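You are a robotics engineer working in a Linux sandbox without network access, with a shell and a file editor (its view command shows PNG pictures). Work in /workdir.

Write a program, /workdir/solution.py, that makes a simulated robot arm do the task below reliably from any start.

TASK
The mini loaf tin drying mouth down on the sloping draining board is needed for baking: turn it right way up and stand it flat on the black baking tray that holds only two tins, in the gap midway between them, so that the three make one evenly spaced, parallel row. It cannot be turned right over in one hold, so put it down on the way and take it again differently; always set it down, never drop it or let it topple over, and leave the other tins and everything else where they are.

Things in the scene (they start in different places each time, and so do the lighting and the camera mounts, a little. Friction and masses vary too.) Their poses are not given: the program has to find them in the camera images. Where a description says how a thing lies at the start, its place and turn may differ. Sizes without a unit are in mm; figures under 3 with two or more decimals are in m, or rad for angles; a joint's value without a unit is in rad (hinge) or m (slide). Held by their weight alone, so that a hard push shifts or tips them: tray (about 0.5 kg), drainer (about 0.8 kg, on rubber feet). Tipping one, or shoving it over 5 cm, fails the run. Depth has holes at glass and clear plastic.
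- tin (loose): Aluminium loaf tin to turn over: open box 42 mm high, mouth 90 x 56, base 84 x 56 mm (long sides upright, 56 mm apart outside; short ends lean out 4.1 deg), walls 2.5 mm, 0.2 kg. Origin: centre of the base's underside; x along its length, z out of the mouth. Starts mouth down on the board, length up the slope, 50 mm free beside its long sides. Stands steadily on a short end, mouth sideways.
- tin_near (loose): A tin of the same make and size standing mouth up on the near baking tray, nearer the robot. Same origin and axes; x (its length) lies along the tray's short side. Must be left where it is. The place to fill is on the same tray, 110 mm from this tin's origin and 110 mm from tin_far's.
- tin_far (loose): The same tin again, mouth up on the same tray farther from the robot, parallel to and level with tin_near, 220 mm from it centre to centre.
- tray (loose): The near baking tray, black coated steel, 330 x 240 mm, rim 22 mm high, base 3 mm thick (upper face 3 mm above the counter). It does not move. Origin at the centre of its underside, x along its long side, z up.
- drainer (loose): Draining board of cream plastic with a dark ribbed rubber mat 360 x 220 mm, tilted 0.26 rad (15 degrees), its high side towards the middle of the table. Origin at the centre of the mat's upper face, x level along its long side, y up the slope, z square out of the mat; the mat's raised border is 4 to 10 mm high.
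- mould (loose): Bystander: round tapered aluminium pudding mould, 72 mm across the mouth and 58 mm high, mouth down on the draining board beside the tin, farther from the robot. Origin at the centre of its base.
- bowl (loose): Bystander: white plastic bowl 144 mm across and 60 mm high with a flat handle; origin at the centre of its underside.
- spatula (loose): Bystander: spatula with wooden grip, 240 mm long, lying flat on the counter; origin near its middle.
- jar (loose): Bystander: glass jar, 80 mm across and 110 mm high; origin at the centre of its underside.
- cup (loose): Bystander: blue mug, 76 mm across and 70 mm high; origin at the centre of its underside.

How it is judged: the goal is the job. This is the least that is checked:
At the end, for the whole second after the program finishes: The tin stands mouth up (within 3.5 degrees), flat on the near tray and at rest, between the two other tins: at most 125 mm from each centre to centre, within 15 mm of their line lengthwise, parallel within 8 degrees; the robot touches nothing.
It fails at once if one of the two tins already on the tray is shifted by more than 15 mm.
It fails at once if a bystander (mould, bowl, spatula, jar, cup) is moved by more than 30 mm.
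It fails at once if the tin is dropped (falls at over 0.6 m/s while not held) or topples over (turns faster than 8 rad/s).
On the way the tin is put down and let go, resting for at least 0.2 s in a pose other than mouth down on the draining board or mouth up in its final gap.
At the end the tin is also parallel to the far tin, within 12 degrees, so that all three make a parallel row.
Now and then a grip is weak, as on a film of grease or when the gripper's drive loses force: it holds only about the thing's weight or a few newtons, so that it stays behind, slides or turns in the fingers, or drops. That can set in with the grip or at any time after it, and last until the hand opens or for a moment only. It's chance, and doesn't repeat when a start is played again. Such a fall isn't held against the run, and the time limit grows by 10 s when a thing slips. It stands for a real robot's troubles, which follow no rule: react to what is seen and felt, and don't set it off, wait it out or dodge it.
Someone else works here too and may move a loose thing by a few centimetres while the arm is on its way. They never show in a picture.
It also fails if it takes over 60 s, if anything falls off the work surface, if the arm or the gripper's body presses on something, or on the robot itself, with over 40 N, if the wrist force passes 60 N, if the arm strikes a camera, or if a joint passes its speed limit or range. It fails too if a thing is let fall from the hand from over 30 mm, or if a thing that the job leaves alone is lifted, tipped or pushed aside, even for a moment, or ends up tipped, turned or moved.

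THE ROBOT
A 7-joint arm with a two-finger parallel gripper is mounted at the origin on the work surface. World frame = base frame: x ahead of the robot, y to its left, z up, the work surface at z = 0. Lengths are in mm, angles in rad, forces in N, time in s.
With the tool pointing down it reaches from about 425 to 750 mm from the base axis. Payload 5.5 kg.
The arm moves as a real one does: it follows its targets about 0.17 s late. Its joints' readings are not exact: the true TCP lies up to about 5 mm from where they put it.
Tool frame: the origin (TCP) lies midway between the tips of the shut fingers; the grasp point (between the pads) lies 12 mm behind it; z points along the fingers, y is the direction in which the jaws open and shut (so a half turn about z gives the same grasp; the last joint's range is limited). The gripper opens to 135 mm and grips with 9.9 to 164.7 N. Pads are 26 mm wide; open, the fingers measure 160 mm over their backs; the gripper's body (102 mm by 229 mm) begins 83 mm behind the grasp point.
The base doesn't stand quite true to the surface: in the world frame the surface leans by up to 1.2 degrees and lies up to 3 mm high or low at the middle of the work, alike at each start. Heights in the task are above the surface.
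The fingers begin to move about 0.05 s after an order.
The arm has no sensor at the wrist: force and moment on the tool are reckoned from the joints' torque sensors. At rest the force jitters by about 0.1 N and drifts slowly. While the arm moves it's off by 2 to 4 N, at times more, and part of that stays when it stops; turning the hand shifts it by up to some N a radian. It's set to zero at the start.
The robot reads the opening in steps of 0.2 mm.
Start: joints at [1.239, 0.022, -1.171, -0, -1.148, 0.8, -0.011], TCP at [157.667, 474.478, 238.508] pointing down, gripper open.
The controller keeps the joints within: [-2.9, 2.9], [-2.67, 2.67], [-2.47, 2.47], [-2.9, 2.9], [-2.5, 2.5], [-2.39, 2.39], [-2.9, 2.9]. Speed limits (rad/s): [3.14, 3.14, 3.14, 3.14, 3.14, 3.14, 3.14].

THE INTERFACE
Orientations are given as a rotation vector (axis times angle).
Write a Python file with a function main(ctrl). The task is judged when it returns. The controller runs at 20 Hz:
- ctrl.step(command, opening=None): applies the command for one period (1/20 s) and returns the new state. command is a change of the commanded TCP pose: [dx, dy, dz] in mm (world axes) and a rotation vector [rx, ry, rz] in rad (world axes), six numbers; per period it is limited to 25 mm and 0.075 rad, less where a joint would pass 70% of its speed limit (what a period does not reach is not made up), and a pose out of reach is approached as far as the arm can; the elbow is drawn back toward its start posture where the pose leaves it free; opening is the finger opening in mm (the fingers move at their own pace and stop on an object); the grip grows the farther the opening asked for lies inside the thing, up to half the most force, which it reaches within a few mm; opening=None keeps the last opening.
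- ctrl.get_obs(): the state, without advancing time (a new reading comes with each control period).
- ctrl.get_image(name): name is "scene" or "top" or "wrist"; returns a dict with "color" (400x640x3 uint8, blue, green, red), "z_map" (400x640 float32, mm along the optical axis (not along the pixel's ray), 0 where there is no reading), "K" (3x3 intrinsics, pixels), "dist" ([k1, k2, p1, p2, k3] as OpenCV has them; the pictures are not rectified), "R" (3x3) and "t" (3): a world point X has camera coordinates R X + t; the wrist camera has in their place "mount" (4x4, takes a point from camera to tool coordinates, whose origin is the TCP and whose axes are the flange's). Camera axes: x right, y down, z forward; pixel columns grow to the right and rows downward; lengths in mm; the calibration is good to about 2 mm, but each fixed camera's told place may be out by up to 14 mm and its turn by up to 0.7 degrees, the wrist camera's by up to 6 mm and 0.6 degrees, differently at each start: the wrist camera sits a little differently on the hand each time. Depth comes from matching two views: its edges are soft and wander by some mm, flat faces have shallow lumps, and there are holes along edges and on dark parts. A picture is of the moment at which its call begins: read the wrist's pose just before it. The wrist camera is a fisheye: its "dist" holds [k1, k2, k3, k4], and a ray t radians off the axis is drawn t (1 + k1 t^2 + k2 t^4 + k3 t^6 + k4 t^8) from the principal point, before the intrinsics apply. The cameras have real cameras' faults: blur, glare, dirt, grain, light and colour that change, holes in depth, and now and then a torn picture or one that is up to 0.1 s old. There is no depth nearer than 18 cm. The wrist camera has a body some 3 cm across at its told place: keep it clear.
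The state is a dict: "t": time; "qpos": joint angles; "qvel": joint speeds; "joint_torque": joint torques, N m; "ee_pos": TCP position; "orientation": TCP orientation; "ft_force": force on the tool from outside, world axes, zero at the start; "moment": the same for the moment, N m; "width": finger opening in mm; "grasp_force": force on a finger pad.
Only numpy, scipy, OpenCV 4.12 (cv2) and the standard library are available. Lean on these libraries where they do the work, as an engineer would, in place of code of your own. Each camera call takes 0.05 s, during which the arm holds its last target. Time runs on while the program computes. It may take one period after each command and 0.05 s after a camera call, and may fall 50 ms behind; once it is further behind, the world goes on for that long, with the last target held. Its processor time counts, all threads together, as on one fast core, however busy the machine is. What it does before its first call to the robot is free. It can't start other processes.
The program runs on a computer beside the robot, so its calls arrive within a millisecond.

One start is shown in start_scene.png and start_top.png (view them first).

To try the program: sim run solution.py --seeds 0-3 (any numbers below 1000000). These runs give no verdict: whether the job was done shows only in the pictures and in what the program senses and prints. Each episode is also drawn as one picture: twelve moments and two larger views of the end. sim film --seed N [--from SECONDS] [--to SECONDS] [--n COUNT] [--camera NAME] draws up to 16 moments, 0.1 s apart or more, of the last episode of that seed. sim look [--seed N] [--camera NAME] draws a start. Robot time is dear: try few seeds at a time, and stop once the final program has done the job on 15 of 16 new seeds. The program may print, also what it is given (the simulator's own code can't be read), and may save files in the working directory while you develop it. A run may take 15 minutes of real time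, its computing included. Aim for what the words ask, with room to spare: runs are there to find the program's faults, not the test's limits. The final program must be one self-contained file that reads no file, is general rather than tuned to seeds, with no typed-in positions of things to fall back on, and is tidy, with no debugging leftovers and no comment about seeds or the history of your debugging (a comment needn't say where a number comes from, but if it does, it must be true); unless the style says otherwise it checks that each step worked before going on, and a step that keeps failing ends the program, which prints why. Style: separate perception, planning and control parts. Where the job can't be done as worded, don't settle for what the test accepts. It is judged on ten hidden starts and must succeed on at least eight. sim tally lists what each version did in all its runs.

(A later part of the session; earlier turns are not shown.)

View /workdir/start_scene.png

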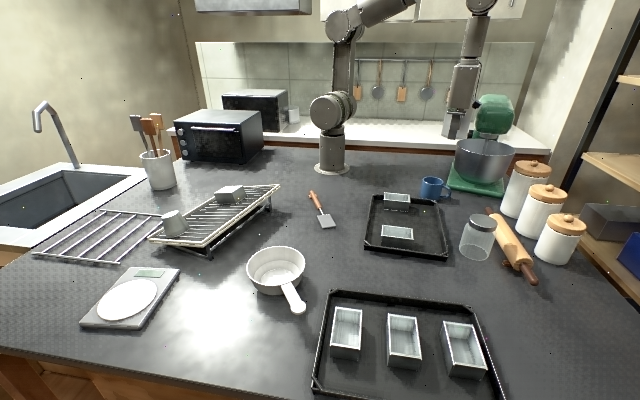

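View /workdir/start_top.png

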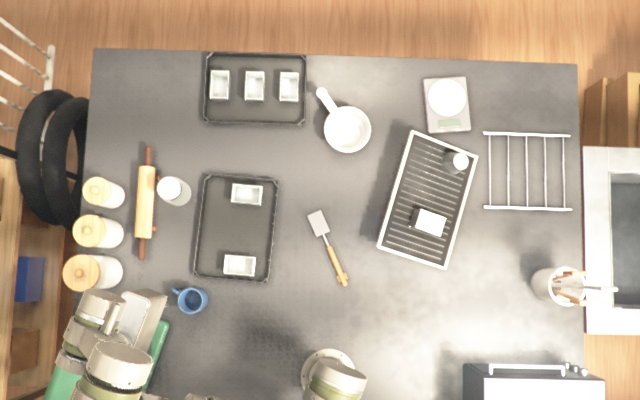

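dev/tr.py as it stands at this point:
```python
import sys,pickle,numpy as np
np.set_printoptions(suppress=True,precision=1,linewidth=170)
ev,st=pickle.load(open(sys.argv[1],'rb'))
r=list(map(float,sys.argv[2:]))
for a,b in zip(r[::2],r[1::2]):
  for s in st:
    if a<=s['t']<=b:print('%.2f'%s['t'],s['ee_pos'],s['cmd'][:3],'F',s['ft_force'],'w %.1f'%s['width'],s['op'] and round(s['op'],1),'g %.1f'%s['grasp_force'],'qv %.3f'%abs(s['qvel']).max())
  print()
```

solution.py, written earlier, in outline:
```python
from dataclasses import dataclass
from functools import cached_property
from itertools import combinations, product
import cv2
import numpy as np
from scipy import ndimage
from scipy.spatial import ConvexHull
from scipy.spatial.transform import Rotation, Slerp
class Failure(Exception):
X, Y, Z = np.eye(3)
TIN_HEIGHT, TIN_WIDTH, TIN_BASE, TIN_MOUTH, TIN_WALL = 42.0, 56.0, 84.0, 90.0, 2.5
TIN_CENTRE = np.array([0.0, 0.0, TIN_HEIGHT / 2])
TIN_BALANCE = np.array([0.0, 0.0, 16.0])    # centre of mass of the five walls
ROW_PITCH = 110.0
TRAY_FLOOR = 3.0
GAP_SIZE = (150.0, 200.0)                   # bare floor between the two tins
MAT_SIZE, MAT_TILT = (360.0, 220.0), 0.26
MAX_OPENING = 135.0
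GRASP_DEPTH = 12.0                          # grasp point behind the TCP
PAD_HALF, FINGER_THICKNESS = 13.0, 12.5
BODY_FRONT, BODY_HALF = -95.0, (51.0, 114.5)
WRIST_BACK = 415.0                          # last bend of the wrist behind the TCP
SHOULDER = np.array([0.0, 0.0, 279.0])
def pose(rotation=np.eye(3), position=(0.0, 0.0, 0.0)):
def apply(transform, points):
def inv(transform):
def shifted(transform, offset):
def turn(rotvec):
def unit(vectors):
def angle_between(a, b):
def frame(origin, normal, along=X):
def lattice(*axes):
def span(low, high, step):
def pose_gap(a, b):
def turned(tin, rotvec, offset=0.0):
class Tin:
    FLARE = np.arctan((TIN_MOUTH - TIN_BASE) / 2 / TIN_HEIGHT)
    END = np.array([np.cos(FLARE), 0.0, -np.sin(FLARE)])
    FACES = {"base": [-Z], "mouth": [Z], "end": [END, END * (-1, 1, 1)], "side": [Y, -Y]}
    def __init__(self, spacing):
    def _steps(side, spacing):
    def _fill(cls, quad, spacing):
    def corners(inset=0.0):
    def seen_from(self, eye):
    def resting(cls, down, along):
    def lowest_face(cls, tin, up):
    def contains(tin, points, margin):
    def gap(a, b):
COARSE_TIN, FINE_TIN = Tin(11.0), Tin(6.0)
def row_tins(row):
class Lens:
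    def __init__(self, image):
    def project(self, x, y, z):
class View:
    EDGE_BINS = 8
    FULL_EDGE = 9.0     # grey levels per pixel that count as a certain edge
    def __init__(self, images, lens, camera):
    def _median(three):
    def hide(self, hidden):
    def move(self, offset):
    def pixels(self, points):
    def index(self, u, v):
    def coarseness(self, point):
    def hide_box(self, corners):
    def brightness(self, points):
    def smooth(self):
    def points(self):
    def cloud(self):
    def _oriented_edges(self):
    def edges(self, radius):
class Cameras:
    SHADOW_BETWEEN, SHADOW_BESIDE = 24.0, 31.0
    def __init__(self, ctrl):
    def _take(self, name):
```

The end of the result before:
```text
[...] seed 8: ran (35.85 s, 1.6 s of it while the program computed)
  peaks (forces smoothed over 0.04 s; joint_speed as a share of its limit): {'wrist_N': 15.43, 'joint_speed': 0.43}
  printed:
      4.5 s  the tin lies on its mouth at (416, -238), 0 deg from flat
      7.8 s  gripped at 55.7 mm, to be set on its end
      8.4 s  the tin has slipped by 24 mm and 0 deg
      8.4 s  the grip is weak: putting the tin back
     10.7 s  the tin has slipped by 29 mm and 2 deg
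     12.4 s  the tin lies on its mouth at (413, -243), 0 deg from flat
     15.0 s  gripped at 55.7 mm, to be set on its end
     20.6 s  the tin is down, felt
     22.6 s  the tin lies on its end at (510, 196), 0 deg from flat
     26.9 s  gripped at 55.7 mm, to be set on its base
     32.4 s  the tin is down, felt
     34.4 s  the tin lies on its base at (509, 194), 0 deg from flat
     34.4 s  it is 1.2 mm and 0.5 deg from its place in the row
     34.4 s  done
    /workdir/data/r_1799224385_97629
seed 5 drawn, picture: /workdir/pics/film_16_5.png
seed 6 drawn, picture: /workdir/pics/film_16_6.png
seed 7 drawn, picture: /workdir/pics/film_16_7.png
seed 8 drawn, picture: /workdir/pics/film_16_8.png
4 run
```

```bash
cd /workdir; python3 dev/show.py data/r_1799224348_35222; python3 dev/tr.py data/r_1799224348_35222.pkl 8.0 10.8 27.6 28.7 31.4 34.3 | cut -c1-120;  python3 - <<'E'
import pickle,numpy as np
np.set_printoptions(suppress=True,precision=2,linewidth=170)
ev,st=pickle.load(open('data/r_1799224348_35222.pkl','rb'))
for s in st:
    if abs(s['qvel']).max()>1.7:print(round(s['t'],2),s['qpos'],s['qvel'],s['ee_pos'])
E
```

View /workdir/pics/a.png

View /workdir/pics/film_16_5.png

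```text
8.03 [ 407.2 -211.4   83.4] [0. 0. 0.] F [-1.   2.  -0.6] w 55.7 46.0 g 82.3 qv 0.002
8.07 [ 407.2 -211.4   83.4] [0. 0. 0.] F [-1.   1.9 -0.9] w 55.7 46.0 g 82.3 qv 0.001
8.12 [ 407.2 -211.4   83.4] [0. 0. 0.] F [-1.   1.9 -0.9] w 55.7 46.0 g 82.3 qv 0.001
8.18 [ 407.2 -211.4   83.4] [ 0.1 -0.3  1.3] F [-1.   1.9 -0.8] w 55.7 None g 82.3 qv 0.000
8.22 [ 407.2 -211.4   83.4] [ 0.2 -0.7  2.5] F [-0.9  1.8 -0.9] w 55.7 None g 82.3 qv 0.020
8.28 [ 407.1 -211.6   83.4] [ 0.3 -1.   3.8] F [ 0.2  2.6 -1.3] w 55.7 None g 82.3 qv 0.047
8.32 [ 406.9 -212.    83.4] [ 0.4 -1.3  5. ] F [-0.   2.5 -2.3] w 55.7 None g 82.3 qv 0.076
8.38 [ 406.6 -212.6   83.5] [ 0.4 -1.3  5. ] F [-1.3  1.6 -4.7] w 55.7 None g 82.3 qv 0.115
8.43 [ 408.  -213.    85.3] [ 0.3 -1.   3.8] F [-0.2  2.2 -5.8] w 55.7 None g 82.3 qv 0.137
8.47 [ 409.5 -213.9   89.6] [ 0.2 -0.7  2.5] F [ 1.1  2.5 -5.2] w 55.7 None g 82.3 qv 0.141
8.53 [ 409.5 -215.4   94.8] [ 0.1 -0.3  1.3] F [ 0.7  1.3 -4. ] w 55.7 None g 82.3 qv 0.126
8.57 [ 409.3 -216.6   99.3] [0. 0. 0.] F [ 0.4  1.8 -4. ] w 55.7 None g 82.3 qv 0.101
8.62 [ 409.3 -217.3  102.5] [0. 0. 0.] F [ 0.   1.3 -3.6] w 55.7 None g 82.3 qv 0.070
8.68 [ 409.4 -217.6  104.6] [0. 0. 0.] F [ 0.5  1.5 -3.9] w 55.7 None g 82.3 qv 0.045
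8.72 [ 409.4 -217.8  105.9] [0. 0. 0.] F [ 0.4  1.3 -4.1] w 55.7 None g 82.3 qv 0.026
8.78 [ 409.4 -217.9  106.8] [0. 0. 0.] F [ 0.   1.3 -4.1] w 55.7 None g 82.3 qv 0.018
8.97 [ 409.1 -218.   108.1] [-0.   0.2 -0.7] F [ 0.   0.9 -4.3] w 55.7 None g 82.3 qv 0.004
9.03 [ 409.  -218.   108.1] [-0.   0.2 -0.7] F [-0.1  1.  -4.3] w 55.7 None g 82.3 qv 0.001
9.07 [ 409.  -218.   108.1] [-0.   0.2 -0.7] F [ 0.   1.  -4.4] w 55.7 None g 82.3 qv 0.001
9.12 [ 409.  -218.   108.1] [-0.   0.2 -0.7] F [ 0.   1.1 -4.3] w 55.7 None g 82.3 qv 0.001
9.18 [ 409.  -218.   108.1] [-0.   0.2 -0.7] F [ 0.1  1.1 -4.3] w 55.7 None g 82.3 qv 0.000
9.22 [ 409.  -218.   108.1] [-0.   0.2 -0.7] F [ 0.1  1.1 -4.3] w 55.7 None g 82.3 qv 0.001
9.28 [ 409.  -218.   108.1] [-0.   0.2 -0.7] F [ 0.1  1.  -4.1] w 55.7 None g 82.3 qv 0.051
9.32 [ 409.  -218.   108.1] [-0.   0.2 -0.7] F [ 0.1  1.  -4. ] w 55.7 None g 82.3 qv 0.028
9.38 [ 409.  -218.   108.1] [-0.   0.2 -0.7] F [ 0.   0.9 -4. ] w 55.7 None g 82.3 qv 0.033
9.43 [ 408.8 -218.1  107.9] [-0.   0.2 -0.7] F [ 0.3  1.  -3.5] w 55.7 None g 82.3 qv 0.030
9.47 [ 408.  -218.3  107.3] [-0.   0.2 -0.7] F [ 0.3  1.  -3. ] w 55.7 None g 82.3 qv 0.037
9.53 [ 407.6 -218.4  106.5] [-0.   0.2 -0.7] F [ 0.3  0.5 -2.7] w 55.7 None g 82.3 qv 0.039
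9.57 [ 407.5 -218.4  105.7] [-0.   0.2 -0.7] F [ 0.1  0.  -2.2] w 55.7 None g 82.3 qv 0.037
9.62 [ 407.4 -218.2  104.9] [-0.   0.2 -0.7] F [ 0.7  1.  -1.7] w 55.7 None g 82.3 qv 0.034
9.68 [ 407.1 -218.   103.8] [-0.   0.2 -0.7] F [ 0.5  0.9 -1.8] w 55.7 None g 82.3 qv 0.032
9.72 [ 406.8 -217.7  102.7] [-0.   0.2 -0.7] F [ 0.7  1.1 -1.6] w 55.7 None g 82.3 qv 0.029
9.78 [ 406.5 -217.5  101.7] [-0.   0.2 -0.7] F [ 0.7  0.9 -1.4] w 55.7 None g 82.3 qv 0.027
9.82 [ 406.5 -217.2  100.7] [-0.   0.2 -0.7] F [ 0.4  1.3 -1.5] w 55.7 None g 82.3 qv 0.040
9.88 [ 407.1 -216.8   99.7] [-0.   0.2 -0.7] F [ 0.3  0.9 -1.4] w 55.7 None g 82.3 qv 0.035
9.93 [ 407.5 -216.5   98.8] [-0.   0.2 -0.7] F [ 0.4  0.8 -1.7] w 55.7 None g 82.3 qv 0.025
9.97 [ 407.7 -216.2   98. ] [-0.   0.2 -0.7] F [ 0.4  0.8 -1.8] w 55.7 None g 82.3 qv 0.025
10.03 [ 407.8 -216.    97.2] [-0.   0.2 -0.7] F [ 0.4  0.5 -1.8] w 55.7 None g 82.3 qv 0.025
10.07 [ 407.9 -215.8   96.4] [-0.   0.2 -0.7] F [ 0.4  0.5 -2. ] w 55.7 None g 82.3 qv 0.025
10.12 [ 408.  -215.6   95.7] [-0.   0.2 -0.7] F [ 0.6  0.6 -2.2] w 55.7 None g 82.3 qv 0.025
10.18 [ 408.1 -215.5   95. ] [-0.   0.2 -0.7] F [ 0.6  0.5 -2.2] w 55.7 None g 82.3 qv 0.025
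10.22 [ 408.1 -215.2   94.3] [-0.   0.2 -0.7] F [ 0.9  0.4 -1.9] w 55.7 None g 82.3 qv 0.025
10.28 [ 407.9 -214.7   93.3] [-0.   0.2 -0.7] F [ 0.8  0.5 -2.3] w 55.7 None g 82.3 qv 0.025
10.32 [ 407.7 -214.2   92.3] [-0.   0.2 -0.7] F [ 1.2  0.4 -2.3] w 55.7 None g 82.3 qv 0.024
10.38 [ 407.6 -213.8   91.4] [-0.   0.2 -0.7] F [ 1.1  0.3 -2.1] w 55.7 None g 82.3 qv 0.025
10.43 [ 407.6 -213.5   90.7] [-0.   0.2 -0.7] F [ 0.8  0.7 -2.1] w 55.7 None g 82.3 qv 0.025
10.47 [ 407.5 -213.3   90. ] [-0.   0.2 -0.7] F [ 0.9  0.8 -2. ] w 55.7 None g 82.3 qv 0.025
10.53 [ 407.5 -213.1   89.3] [-0.   0.2 -0.7] F [ 0.6  1.2 -2.2] w 55.7 None g 82.3 qv 0.025
10.57 [ 407.4 -212.9   88.5] [-0.   0.2 -0.7] F [ 0.9  0.8 -2.3] w 55.7 None g 82.3 qv 0.024
10.62 [ 407.4 -212.7   87.8] [-0.   0.2 -0.7] F [ 0.7  0.9 -2.3] w 55.7 None g 82.3 qv 0.025
10.68 [ 407.3 -212.5   87.1] [-0.   0.2 -0.7] F [ 0.8  0.9 -1.9] w 55.7 None g 82.3 qv 0.024
10.72 [ 407.3 -212.3   86.4] [-0.   0.2 -0.7] F [ 1.   0.4 -1.9] w 55.7 None g 82.3 qv 0.025
10.78 [ 407.2 -212.1   85.7] [-0.   0.2 -0.7] F [ 0.5  0.6 -1.4] w 55.7 None g 82.3 qv 0.024

27.62 [531.7 173.1  50.6] [0. 0. 0.] F [ 1.9  1.1 -2.1] w 76.7 67.5 g 0.0 qv 0.049
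27.68 [531.5 173.   50. ] [0. 0. 0.] F [ 1.8  1.1 -1.9] w 70.9 60.7 g 0.0 qv 0.049
27.73 [531.3 172.9  49.5] [0. 0. 0.] F [ 2.1  1.3 -1.8] w 65.2 54.9 g 0.0 qv 0.045
27.77 [531.2 172.7  49. ] [0. 0. 0.] F [ 2.3  0.9 -1.6] w 59.0 49.2 g 0.0 qv 0.043
27.82 [531.  172.7  48.9] [0. 0. 0.] F [3.2 1.4 2.4] w 56.4 46.0 g 82.1 qv 0.042
27.88 [530.9 172.6  48.9] [0. 0. 0.] F [3.7 1.1 4.4] w 56.4 46.0 g 82.1 qv 0.040
27.93 [530.9 172.6  48.9] [0. 0. 0.] F [4.1 1.1 5.4] w 56.4 46.0 g 82.1 qv 0.038
27.98 [530.9 172.6  48.9] [ 0.  -0.   1.3] F [4.  1.1 5.2] w 56.4 None g 82.1 qv 0.037
28.02 [531.  172.7  48.9] [ 0.  -0.   2.6] F [3.5 0.6 2.3] w 56.4 None g 82.1 qv 0.037
28.07 [531.  172.7  49.1] [ 0.1 -0.   3.9] F [ 2.1  1.1 -3.5] w 56.4 None g 82.1 qv 0.035
28.12 [531.1 172.8  49.9] [ 0.1 -0.   5.2] F [ 1.8  0.8 -4.7] w 56.4 None g 82.1 qv 0.060
28.18 [531.5 173.2  51.2] [ 0.1 -0.   5.2] F [ 1.3  1.  -5.2] w 56.4 None g 82.1 qv 0.086
28.23 [532.2 173.8  52.8] [ 0.1 -0.   3.9] F [ 2.   0.5 -5. ] w 56.4 None g 82.1 qv 0.103
28.27 [532.8 174.2  54.9] [ 0.  -0.   2.6] F [ 3.1  1.6 -6.3] w 56.4 None g 82.1 qv 0.107
28.32 [532.2 173.9  58.4] [ 0.  -0.   1.3] F [ 2.9  1.1 -5.7] w 56.4 None g 82.1 qv 0.139
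28.38 [531.4 173.3  61.9] [0. 0. 0.] F [ 2.4  1.4 -4.4] w 56.4 None g 82.1 qv 0.108
28.43 [531.  172.9  64.6] [0. 0. 0.] F [ 2.3  0.9 -3.9] w 56.4 None g 82.1 qv 0.064
28.48 [530.9 172.8  66.8] [0. 0. 0.] F [ 2.2  1.2 -4.1] w 56.4 None g 82.1 qv 0.040
28.52 [531.  172.9  68.6] [0. 0. 0.] F [ 2.2  1.  -3.8] w 56.4 None g 82.1 qv 0.029
28.57 [531.  173.   69.9] [0. 0. 0.] F [ 2.   1.2 -3.7] w 56.4 None g 82.1 qv 0.021
28.62 [531.  173.   70.9] [0. 0. 0.] F [ 2.   1.4 -4.1] w 56.4 None g 82.1 qv 0.015

31.43 [530.7 174.1  42.8] [0. 0. 0.] F [-1.8 -2.1 -1.4] w 56.4 None g 82.1 qv 0.041
31.48 [531.  173.9  42.9] [0. 0. 0.] F [-1.5 -2.2 -1.7] w 56.4 None g 82.1 qv 0.038
31.52 [531.3 173.7  43.1] [0. 0. 0.] F [-1.9 -2.6 -1. ] w 56.4 None g 82.1 qv 0.036
31.57 [531.3 173.7  42.8] [0. 0. 0.] F [-1.6 -2.6 -1.1] w 56.4 None g 82.1 qv 0.033
31.62 [531.1 173.7  42.3] [0. 0. 0.] F [-1.3 -2.7 -1.2] w 56.4 None g 82.1 qv 0.032
31.68 [530.8 173.8  41.8] [0. 0. 0.] F [-1.3 -2.4 -1.2] w 56.4 None g 82.1 qv 0.030
31.73 [530.6 173.9  41.2] [0. 0. 0.] F [-1.1 -2.8 -1.2] w 56.4 None g 82.1 qv 0.028
31.77 [530.3 174.   40.8] [0. 0. 0.] F [-1.  -3.  -0.9] w 56.4 None g 82.1 qv 0.027
32.33 [529.4 174.5  39.3] [ 0.4  0.2 -1.3] F [-0.5 -3.3 -0.3] w 56.4 None g 82.1 qv 0.005
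32.38 [529.4 174.5  39. ] [ 0.8  0.4 -2.7] F [-0.4 -3.4  0. ] w 56.4 None g 82.1 qv 0.029
32.43 [529.3 174.7  38.2] [ 1.2  0.6 -4. ] F [-0.7 -3.5  0.7] w 56.4 None g 82.1 qv 0.072
32.48 [529.1 175.1  36.5] [ 1.2  0.6 -4. ] F [-0.8 -3.5  1. ] w 56.4 None g 82.1 qv 0.126
32.53 [529.1 175.5  34.1] [ 0.8  0.4 -2.7] F [-1.3 -2.7  0.9] w 56.4 None g 82.1 qv 0.165
32.58 [530.5 175.2  31.4] [ 0.4  0.2 -1.3] F [-1.6 -3.1  0.2] w 56.4 None g 82.1 qv 0.172
32.63 [532.5 174.7  29.1] [0. 0. 0.] F [-1.3 -3.  -0.4] w 56.4 None g 82.1 qv 0.147
32.68 [533.8 174.6  27.3] [0. 0. 0.] F [-1.1 -2.8 -0.6] w 56.4 None g 82.1 qv 0.105
32.73 [534.5 174.8  26.1] [0. 0. 0.] F [-1.4 -3.  -0.7] w 56.4 None g 82.1 qv 0.069
32.78 [534.8 175.2  25.3] [0. 0. 0.] F [-1.5 -3.3 -0.9] w 56.4 None g 82.1 qv 0.044
32.83 [535.  175.5  24.9] [0. 0. 0.] F [-1.2 -3.3 -0.7] w 56.4 None g 82.1 qv 0.028
32.88 [535.3 175.5  24.7] [0. 0. 0.] F [-1.5 -3.5 -0.9] w 56.4 None g 82.1 qv 0.023
32.93 [535.6 175.5  24.6] [0. 0. 0.] F [-1.4 -3.4 -1.1] w 56.4 None g 82.1 qv 0.022
32.98 [536.  175.3  24.6] [0. 0. 0.] F [-1.5 -3.  -0.9] w 56.4 None g 82.1 qv 0.020
33.03 [536.4 175.1  24.5] [0. 0. 0.] F [-1.5 -3.  -0.9] w 56.4 None g 82.1 qv 0.020
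33.08 [536.8 174.9  24.5] [-0.   0.  -0.5] F [-1.3 -2.8 -1.1] w 56.4 None g 82.1 qv 0.019
33.13 [537.2 174.7  24.4] [-0.   0.  -0.5] F [-1.  -2.9 -1.1] w 56.4 None g 82.1 qv 0.020
33.18 [537.2 174.7  24.2] [-0.   0.  -0.5] F [-0.6 -3.2 -1. ] w 56.4 None g 82.1 qv 0.028
33.23 [536.7 175.2  23.9] [-0.   0.  -0.5] F [-0.3 -3.1 -1.2] w 56.4 None g 82.1 qv 0.029
33.28 [536.4 175.6  23.6] [-0.   0.  -0.5] F [ 0.2 -3.1 -1.1] w 56.4 None g 82.1 qv 0.022
33.33 [536.2 175.8  23.2] [-0.   0.  -0.5] F [ 0.2 -3.  -1.3] w 56.4 None g 82.1 qv 0.023
33.38 [536.1 175.9  22.8] [-0.   0.  -0.5] F [ 0.1 -3.3 -1. ] w 56.4 None g 82.1 qv 0.025
33.43 [536.1 176.1  22.4] [-0.   0.  -0.5] F [ 0.1 -3.1 -1.1] w 56.4 None g 82.1 qv 0.024
33.48 [536.1 176.2  22. ] [-0.   0.  -0.5] F [ 0.2 -3.3 -1.4] w 56.4 None g 82.1 qv 0.024
33.53 [536.1 176.3  21.6] [-0.   0.  -0.5] F [ 0.1 -3.3 -1.4] w 56.4 None g 82.1 qv 0.024
33.58 [536.1 176.4  21.2] [-0.   0.  -0.5] F [-0.1 -3.4 -1.2] w 56.4 None g 82.1 qv 0.024
33.63 [536.1 176.4  20.8] [-0.   0.  -0.5] F [-0.2 -3.4 -1.1] w 56.4 None g 82.1 qv 0.024
33.68 [536.1 176.5  20.4] [-0.   0.  -0.5] F [-0.1 -3.6 -1.2] w 56.4 None g 82.1 qv 0.024
33.73 [536.2 176.6  20. ] [-0.   0.  -0.5] F [-0.1 -3.6 -0.9] w 56.4 None g 82.1 qv 0.024
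33.78 [536.3 176.6  19.6] [-0.   0.  -0.5] F [ 0.2 -3.6 -0.7] w 56.4 None g 82.1 qv 0.024
33.83 [536.3 176.6  19.3] [0. 0. 0.] F [ 0.4 -3.4 -0.9] w 56.4 None g 82.1 qv 0.023
33.88 [536.4 176.7  18.9] [0. 0. 0.] F [ 0.3 -3.5 -0.7] w 56.4 None g 82.1 qv 0.018

23.62 [ 0.35  0.34 -1.07 -0.05 -1.    0.83 -0.62] [ 0.68  1.55  1.7  -0.67  0.31  1.47  0.51] [546.55 181.37 127.33]
23.68 [ 0.38  0.42 -0.98 -0.08 -0.98  0.91 -0.6 ] [ 0.61  1.61  1.77 -0.64  0.38  1.57  0.4 ] [549.89 185.29 127.8 ]
23.73 [ 0.41  0.51 -0.89 -0.11 -0.96  0.99 -0.58] [ 0.55  1.66  1.83 -0.61  0.46  1.69  0.31] [553.23 189.25 128.18]
23.77 [ 0.44  0.59 -0.8  -0.14 -0.93  1.08 -0.57] [ 0.5   1.73  1.89 -0.6   0.57  1.81  0.21] [556.6  193.24 128.34]
23.82 [ 0.46  0.68 -0.7  -0.17 -0.9   1.17 -0.56] [ 0.45  1.79  1.94 -0.6   0.71  1.94  0.12] [560.01 197.24 128.07]
23.88 [ 0.49  0.77 -0.61 -0.2  -0.86  1.27 -0.56] [ 0.39  1.81  1.94 -0.59  0.85  2.04  0.03] [563.34 201.17 127.25]
23.93 [ 0.5   0.86 -0.51 -0.23 -0.82  1.37 -0.56] [ 0.33  1.77  1.89 -0.57  1.    2.1  -0.  ] [566.44 204.89 126.03]
23.98 [ 0.52  0.94 -0.42 -0.26 -0.76  1.48 -0.56] [ 0.26  1.7   1.79 -0.55  1.16  2.14 -0.06] [569.24 208.35 124.63]
24.02 [ 0.53  1.03 -0.33 -0.28 -0.7   1.59 -0.56] [ 0.2   1.59  1.66 -0.51  1.32  2.17 -0.19] [571.68 211.49 123.23]
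24.07 [ 0.54  1.1  -0.25 -0.31 -0.63  1.7  -0.57] [ 0.14  1.46  1.49 -0.47  1.49  2.18 -0.19] [573.73 214.26 121.94]
24.12 [ 0.54  1.17 -0.18 -0.33 -0.55  1.81 -0.58] [ 0.08  1.3   1.27 -0.41  1.64  2.16 -0.2 ] [575.34 216.62 120.81]
24.18 [ 0.55  1.23 -0.13 -0.35 -0.47  1.91 -0.59] [ 0.04  1.01  0.91 -0.32  1.61  1.92 -0.16] [576.3  218.41 119.75]
```

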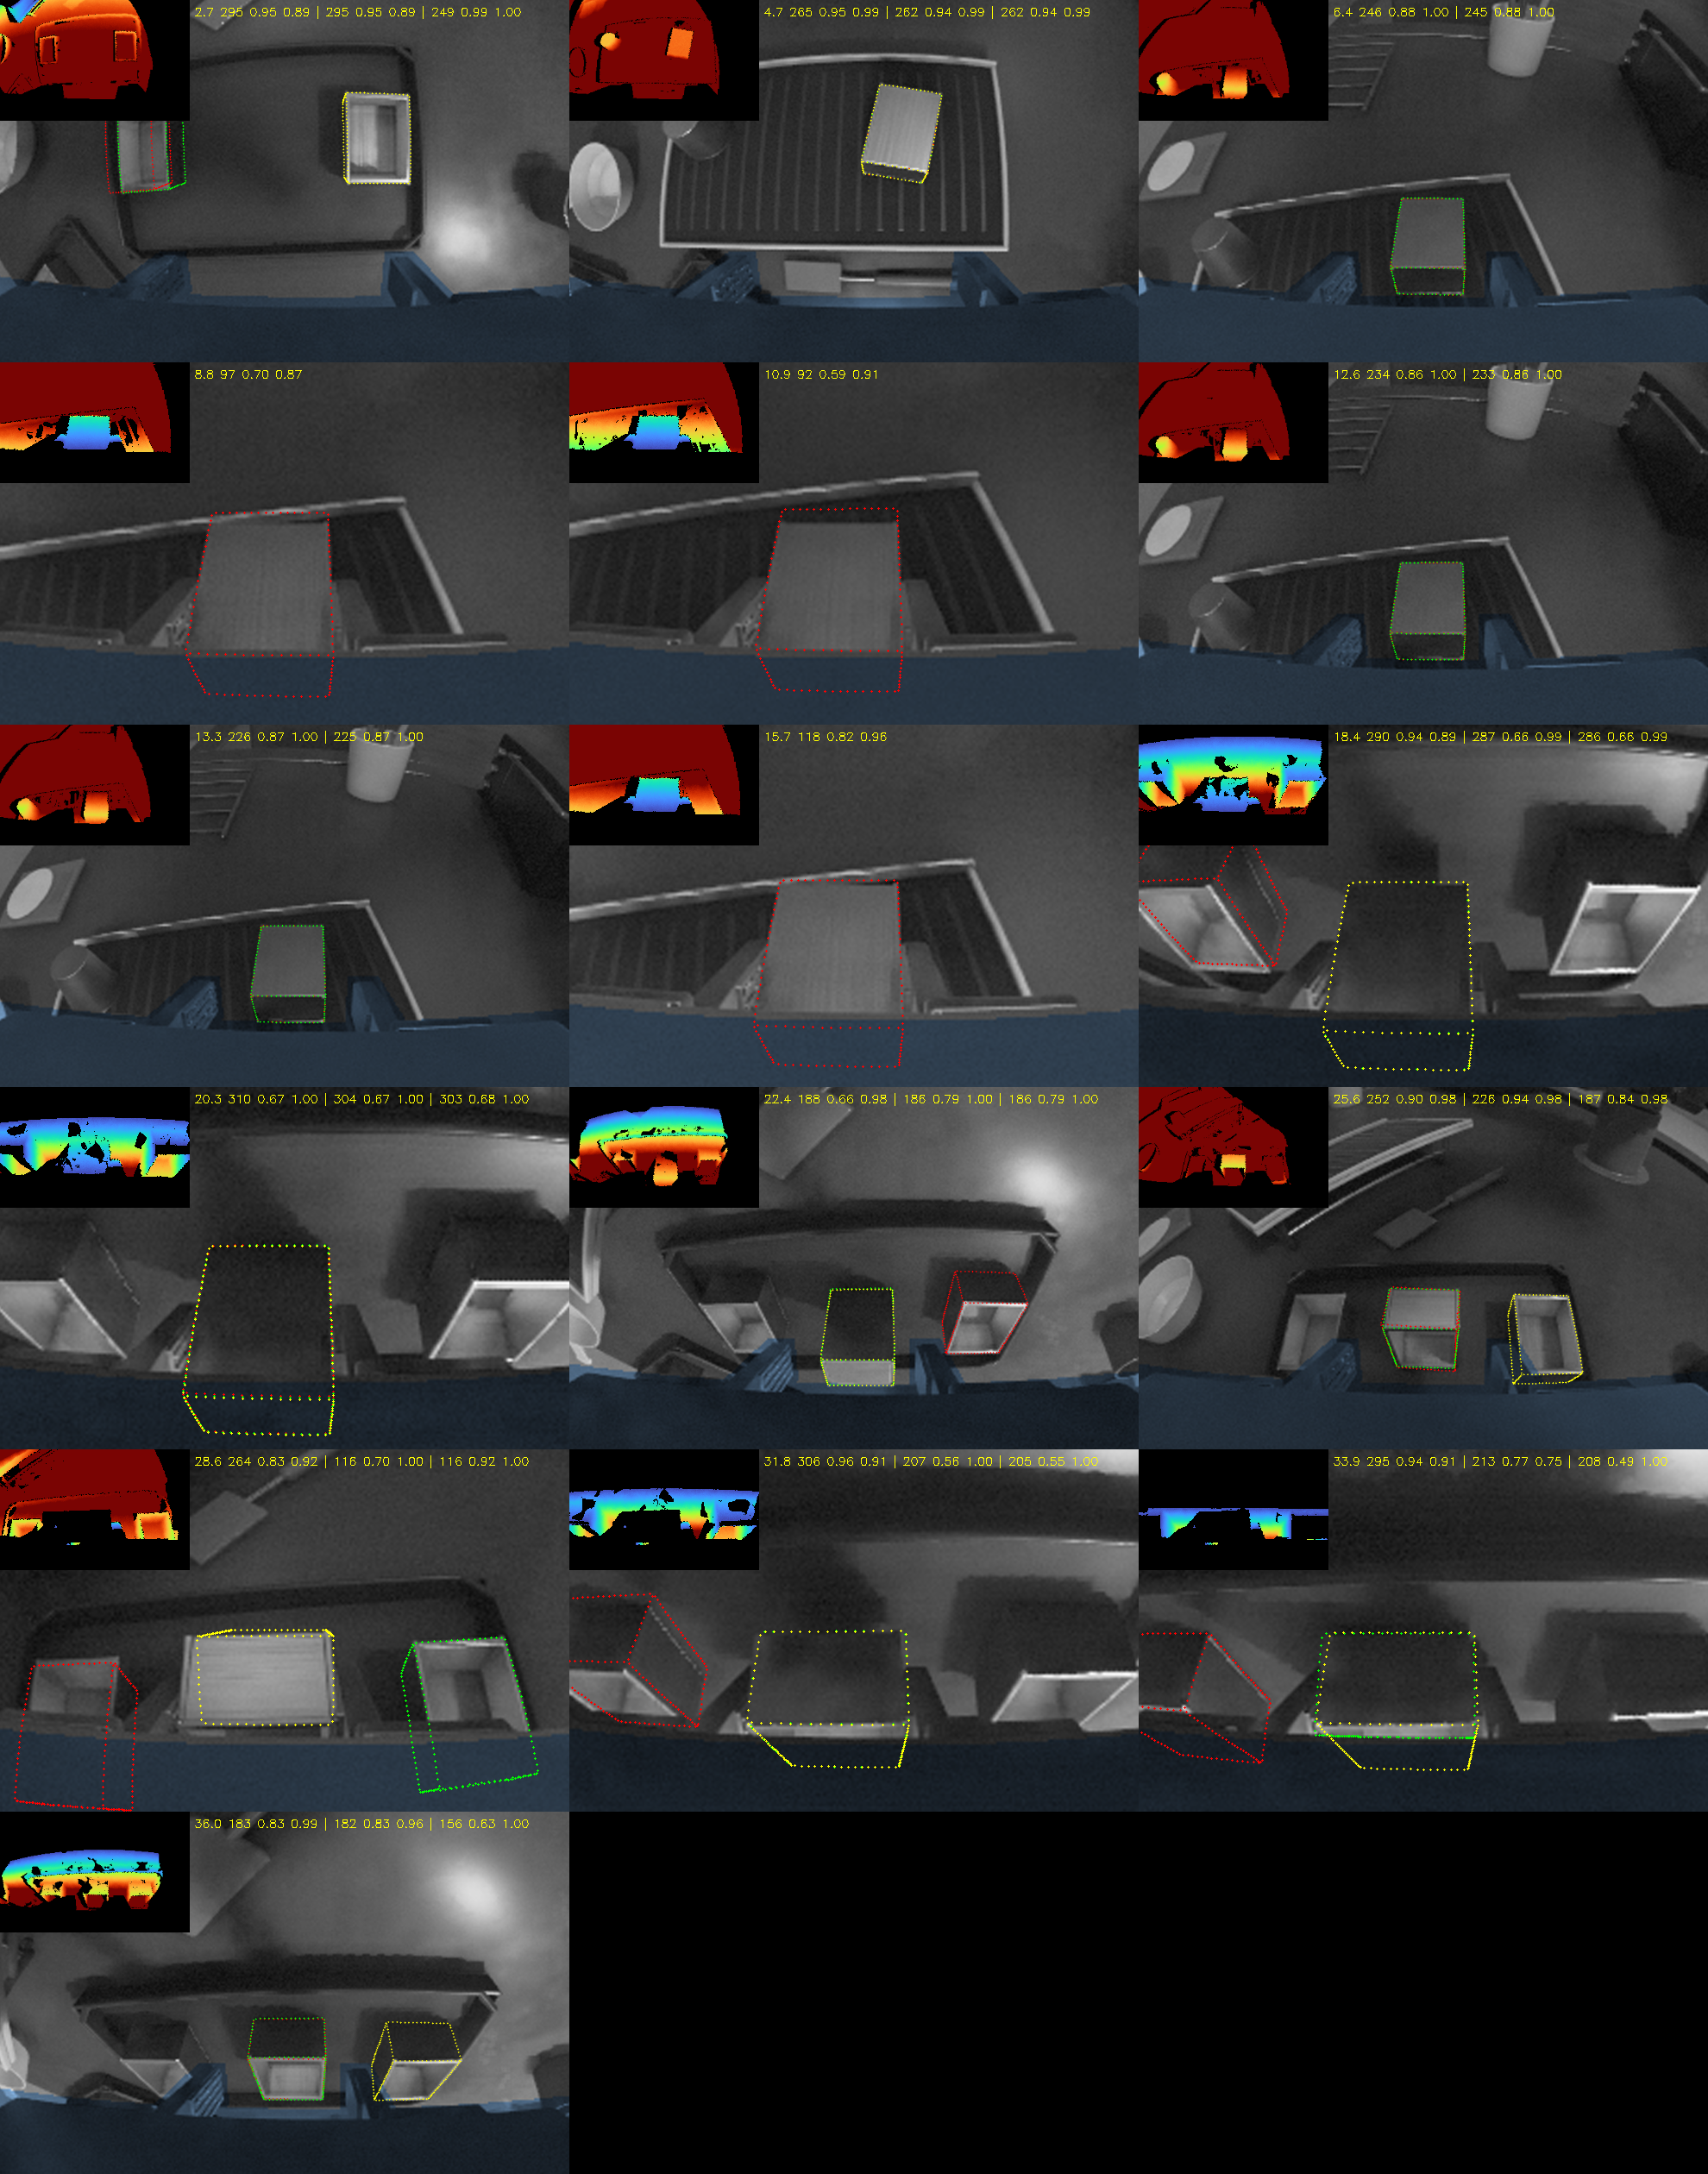

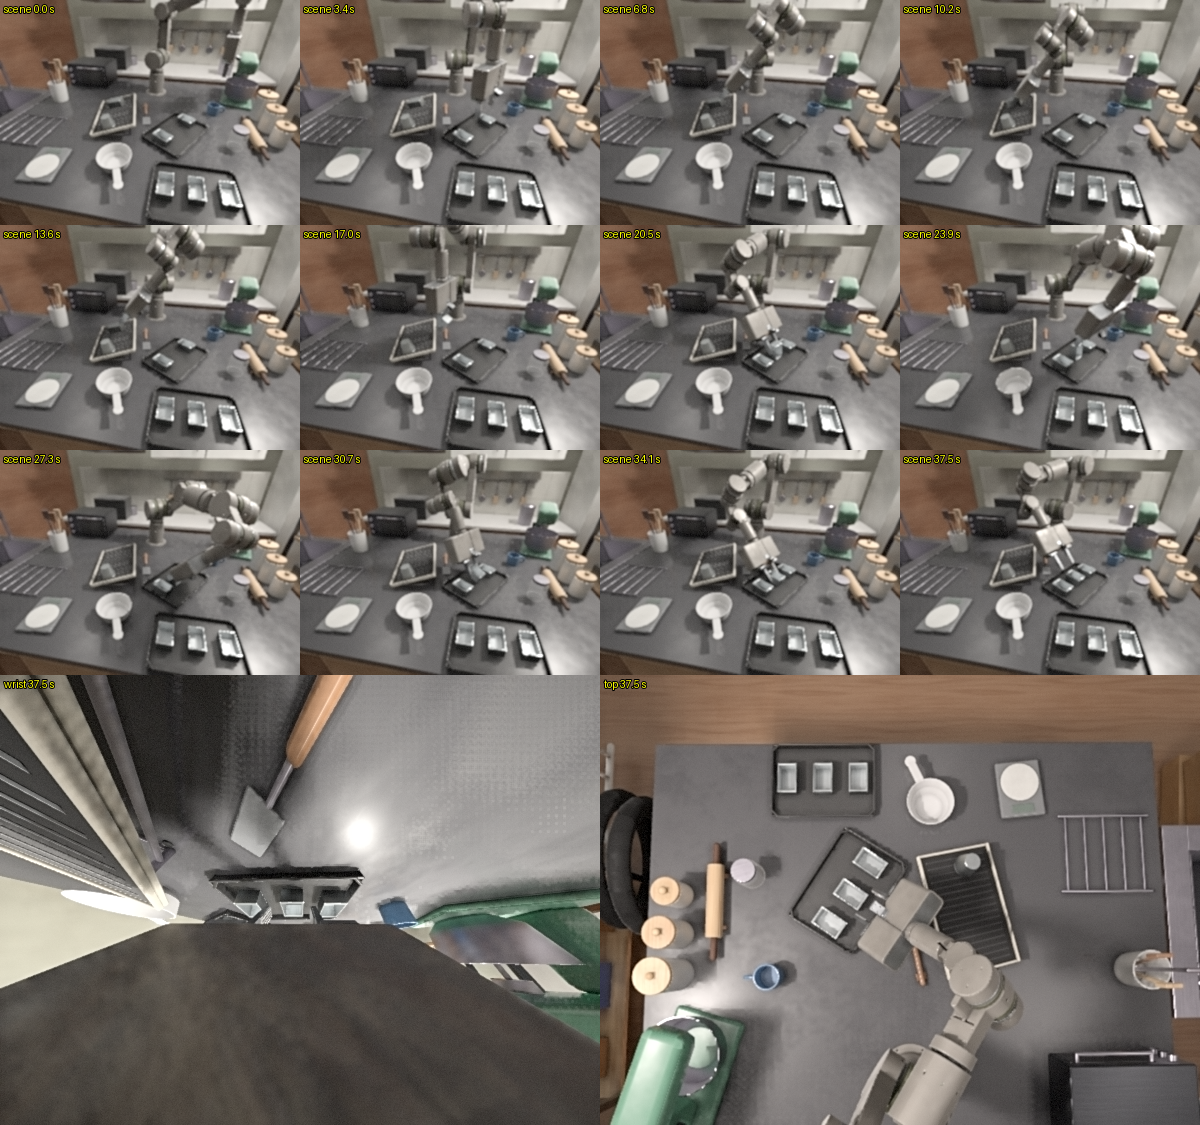

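```bash
cd /workdir; python3 - <<'E'
import pickle,numpy as np,sys
sys.path.insert(0,'.');import solution as S
from scipy.spatial.transform import Rotation as Ro
np.set_printoptions(suppress=True,precision=2,linewidth=170)
ev,st=pickle.load(open('data/r_1799224348_35222.pkl','rb'))
o=ev[0][1];p=o['ee_pos'].copy();R=Ro.from_rotvec(o['orientation'])
for i,s in enumerate(st):
    p=p+s['cmd'][:3];R=Ro.from_rotvec(s['cmd'][3:])*R
    T=S.pose(S.turn(s['orientation']),s['ee_pos'])
    if 22.4<s['t']<32 and i%4==0:print(round(s['t'],2),s['qpos'],s['ee_pos'],s['ee_pos']-p,np.degrees((Ro.from_rotvec(s['orientation'])*R.inv()).as_rotvec()),round(np.linalg.norm(S.backed(T,415)[:3,3]-S.SHOULDER)),round(np.degrees(S.lean(T))))
import glob
for f in glob.glob('data/r_*pkl')+glob.glob('old/r_*pkl'):
    ev,st=pickle.load(open(f,'rb'));Q=np.array([s['qpos'] for s in st]);d=[np.linalg.norm(S.backed(S.pose(S.turn(s['orientation']),s['ee_pos']),415)[:3,3]-S.SHOULDER) for s in st]
    print(round(min(d)),round(max(d)),Q[np.argmax(d)],Q.min(0),Q.max(0))
E
```

```text
22.77 [-0.46 -0.36 -2.    0.68 -1.14  0.3  -1.49] [510.93 134.75 111.57] [-0.88 -2.02  0.04] [ 1.33 -0.97 -0.06] 404 39
22.98 [-0.37 -0.34 -1.94  0.61 -1.13  0.3  -1.38] [511.88 139.94 115.93] [-7.75 -8.12 -0.09] [ 6.79 -4.63 -0.03] 421 36
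23.18 [-0.12 -0.22 -1.73  0.39 -1.09  0.36 -1.09] [517.47 149.84 119.16] [-12.91 -13.72  -1.09] [ 9.42 -5.82  0.07] 480 25
23.38 [ 0.13 -0.01 -1.46  0.16 -1.05  0.52 -0.82] [529.66 162.49 123.94] [-11.48 -16.58   3.27] [ 9.8  -6.12  0.04] 561 11
23.57 [ 0.32  0.27 -1.15 -0.01 -1.01  0.76 -0.65] [543.2  177.48 126.81] [ -8.68 -17.09   5.71] [ 9.86 -6.37 -0.08] 648 3
23.77 [ 0.44  0.59 -0.8  -0.14 -0.93  1.08 -0.57] [556.6  193.24 128.34] [ -6.04 -16.84  10.12] [ 9.85 -6.55 -0.15] 735 17
23.98 [ 0.52  0.94 -0.42 -0.26 -0.76  1.48 -0.56] [569.24 208.35 124.63] [ -2.8  -15.29  12.49] [ 9.01 -6.31 -0.37] 812 30
24.18 [ 0.55  1.23 -0.13 -0.35 -0.47  1.91 -0.59] [576.3  218.41 119.75] [ 1.57 -9.1   9.35] [ 4.87 -3.55 -0.39] 858 38
24.38 [ 0.55  1.32 -0.06 -0.38 -0.29  2.1  -0.6 ] [575.41 221.21 117.87] [ 0.68 -6.3   7.47] [ 2.79 -2.16 -0.45] 869 40
24.57 [ 0.55  1.32 -0.07 -0.38 -0.25  2.14 -0.6 ] [576.43 222.8  117.58] [ 1.7  -4.72  7.17] [ 2.73 -2.17 -0.24] 870 41
24.77 [ 0.55  1.32 -0.09 -0.38 -0.23  2.15 -0.6 ] [574.69 222.82 111.84] [-0.04 -4.69  1.44] [ 2.32 -1.69 -0.06] 870 41
24.98 [ 0.55  1.31 -0.1  -0.38 -0.22  2.15 -0.6 ] [574.32 223.01 111.  ] [-0.47 -5.08  0.61] [ 2.45 -1.86 -0.03] 870 41
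25.18 [ 0.55  1.36 -0.05 -0.38 -0.08  2.29 -0.61] [571.88 229.14 114.78] [-3.38 -3.    4.46] [ 4.14 -2.74  0.1 ] 874 42
25.38 [ 0.55  1.4  -0.03 -0.4  -0.    2.38 -0.62] [568.38 227.93 113.25] [-6.88 -4.22  2.94] [ 3.08 -2.11  0.17] 875 43
25.57 [ 0.55  1.41 -0.02 -0.4   0.01  2.39 -0.62] [568.38 227.18 112.37] [-6.88 -4.96  2.05] [ 2.84 -2.08  0.22] 875 43
25.93 [ 0.55  1.41 -0.01 -0.4  -0.04  2.36 -0.62] [566.91 224.61 110.65] [-4.88 -1.63  6.34] [ 2.56 -1.71  1.15] 875 44
26.12 [ 0.55  1.33 -0.11 -0.38 -0.24  2.15 -0.57] [564.1  214.05 101.38] [ 1.67  3.34 13.23] [ 2.04 -2.03  2.34] 869 44
26.32 [ 0.53  1.23 -0.26 -0.35 -0.37  1.98 -0.52] [555.29 200.37  85.66] [ 3.67  2.65 14.97] [ 2.06 -2.02  0.57] 856 44
26.52 [ 0.53  1.15 -0.4  -0.33 -0.46  1.84 -0.5 ] [544.86 187.12  68.63] [ 4.05  2.4  15.4 ] [ 2.04 -2.05  0.31] 839 44
26.73 [ 0.53  1.09 -0.5  -0.32 -0.52  1.74 -0.49] [535.32 175.56  53.33] [-1.44 -4.29  6.65] [ 2.04 -2.04  0.29] 824 44
26.93 [ 0.52  1.07 -0.53 -0.32 -0.55  1.69 -0.48] [531.71 172.76  48.15] [-5.05 -7.1   1.46] [ 2.3  -2.14  0.22] 818 44
27.12 [ 0.52  1.07 -0.53 -0.31 -0.57  1.67 -0.48] [530.14 172.33  47.32] [-6.62 -7.53  0.64] [ 2.42 -2.1   0.16] 816 44
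27.32 [ 0.52  1.07 -0.52 -0.31 -0.59  1.66 -0.48] [529.48 171.97  47.81] [-7.28 -7.89  1.13] [ 2.46 -2.11  0.09] 816 44
27.52 [ 0.52  1.07 -0.51 -0.31 -0.6   1.66 -0.48] [531.35 172.93  50.48] [-5.41 -6.93  3.8 ] [ 2.67 -2.48  0.03] 816 43
27.73 [ 0.52  1.08 -0.5  -0.31 -0.61  1.65 -0.48] [531.35 172.85  49.49] [-5.41 -7.    2.81] [ 2.65 -2.45 -0.03] 816 43
27.93 [ 0.52  1.08 -0.5  -0.31 -0.61  1.65 -0.48] [530.93 172.63  48.86] [-5.83 -7.22  2.18] [ 2.62 -2.33 -0.05] 816 43
28.12 [ 0.52  1.08 -0.49 -0.31 -0.62  1.64 -0.48] [531.05 172.84  49.87] [-5.88 -6.97 -9.81] [ 2.73 -2.28  0.  ] 816 43
28.32 [ 0.52  1.08 -0.47 -0.31 -0.63  1.65 -0.49] [532.16 173.94  58.42] [ -4.94  -5.81 -14.26] [ 2.98 -2.26  0.15] 818 43
28.52 [ 0.53  1.08 -0.46 -0.32 -0.64  1.67 -0.5 ] [530.98 172.85  68.58] [-6.12 -6.9  -4.1 ] [ 2.61 -2.11  0.13] 819 43
29.23 [ 0.53  1.08 -0.46 -0.33 -0.64  1.67 -0.5 ] [530.98 173.07  74.54] [-6.11 -6.7   2.22] [ 1.68 -1.54  0.08] 819 43
29.43 [ 0.53  1.01 -0.52 -0.31 -0.67  1.6  -0.5 ] [531.35 172.48  78.38] [-5.7  -7.37  8.26] [-2.33  1.21  0.26] 808 41
29.62 [ 0.5   0.82 -0.72 -0.25 -0.75  1.38 -0.49] [532.11 172.55  75.84] [-4.9  -7.42  9.13] [-4.75  3.13  0.34] 771 33
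29.82 [ 0.45  0.59 -0.96 -0.17 -0.81  1.13 -0.5 ] [532.49 171.84  72.79] [-4.46 -8.25  9.64] [-5.15  3.28  0.13] 717 22
30.02 [ 0.39  0.36 -1.2  -0.09 -0.85  0.89 -0.55] [531.99 171.28  68.52] [-4.9  -8.94  9.93] [-5.2   3.34  0.15] 657 11
30.23 [ 0.29  0.15 -1.43  0.01 -0.88  0.68 -0.64] [531.02 170.97  63.03] [-5.82 -9.37  9.23] [-5.21  3.42  0.24] 593 1
30.43 [ 0.16 -0.03 -1.64  0.15 -0.9   0.5  -0.8 ] [529.36 171.07  56.85] [-7.42 -9.39  7.84] [-5.22  3.54  0.41] 529 11
30.62 [-0.01 -0.18 -1.84  0.34 -0.91  0.36 -1.03] [526.87 171.96  49.97] [-9.85 -8.63  5.74] [-5.24  3.71  0.67] 469 22
30.82 [-0.21 -0.27 -2.02  0.58 -0.93  0.29 -1.33] [524.54 174.68  43.4 ] [-12.14  -6.01   2.94] [-3.46  2.65  0.95] 417 33
31.02 [-0.36 -0.3  -2.14  0.74 -0.94  0.28 -1.56] [526.34 176.32  41.9 ] [-10.33  -4.39   2.46] [ 0.57 -0.43  0.84] 388 41
31.23 [-0.4  -0.3  -2.16  0.79 -0.95  0.27 -1.62] [528.57 175.2   42.14] [-8.1  -5.51  2.7 ] [ 2.14 -1.91  0.58] 381 43
31.43 [-0.41 -0.3  -2.17  0.8  -0.96  0.26 -1.63] [530.71 174.15  42.75] [-5.97 -6.57  3.32] [ 2.44 -2.31  0.15] 379 43
31.62 [-0.41 -0.3  -2.17  0.8  -0.96  0.26 -1.64] [531.12 173.71  42.32] [-5.55 -7.    2.88] [ 2.55 -2.33 -0.05] 379 43
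372 875 [ 0.55  1.41 -0.01 -0.4   0.01  2.39 -0.62] [-0.57 -0.36 -2.17 -0.66 -1.25  0.18 -2.03] [ 1.24  1.41 -0.01  0.82  0.01  2.39 -0.01]
444 767 [ 0.85  0.86 -0.68 -0.54 -0.87  1.3  -0.87] [-0.45 -0.15 -1.88 -0.67 -1.22  0.41 -1.99] [ 1.24  0.86 -0.68  0.71 -0.87  1.3  -0.01]
544 788 [ 0.98  0.93 -0.6  -0.62 -0.79  1.31 -1.01] [-0.25  0.01 -1.6  -0.69 -1.15  0.49 -1.99] [ 1.24  0.93 -0.6   0.68 -0.79  1.31 -0.01]
493 781 [ 0.97  0.88 -0.61 -0.49 -0.84  1.35 -0.83] [-0.33 -0.07 -1.76 -0.64 -1.17  0.45 -2.01] [ 1.24  0.88 -0.61  0.77 -0.83  1.35 -0.01]
490 710 [ 0.88  0.67 -0.94 -0.62 -0.97  1.03 -1.01] [-0.4  -0.07 -1.73 -0.65 -1.19  0.5  -2.11] [ 1.24  0.67 -0.94  0.63 -0.97  1.03 -0.01]
600 875 [-0.92  1.4   0.02  0.72 -0.03  2.31 -2.04] [-0.97 -0.01 -1.4  -0.62 -2.06  0.57 -2.18] [ 1.24  1.54  1.18  0.76 -0.03  2.32 -0.01]
440 862 [ 0.86  1.26 -0.16 -0.48 -0.38  1.98 -0.74] [-0.32 -0.17 -1.96 -0.56 -1.22  0.3  -1.79] [ 1.24  1.26 -0.14  0.79 -0.35  1.99 -0.01]
570 743 [ 0.97  0.86 -0.81 -0.68 -0.91  1.19 -0.94] [-0.47 -0.05 -1.44 -0.68 -1.18  0.52 -2.04] [ 1.24  0.86 -0.81  0.63 -0.91  1.19 -0.01]
380 874 [ 0.58  1.37 -0.   -0.1  -0.14  2.38 -0.16] [-0.67 -0.37 -2.13 -0.64 -1.19  0.2  -1.68] [ 1.24  1.37 -0.    0.79 -0.14  2.38  1.61]
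```

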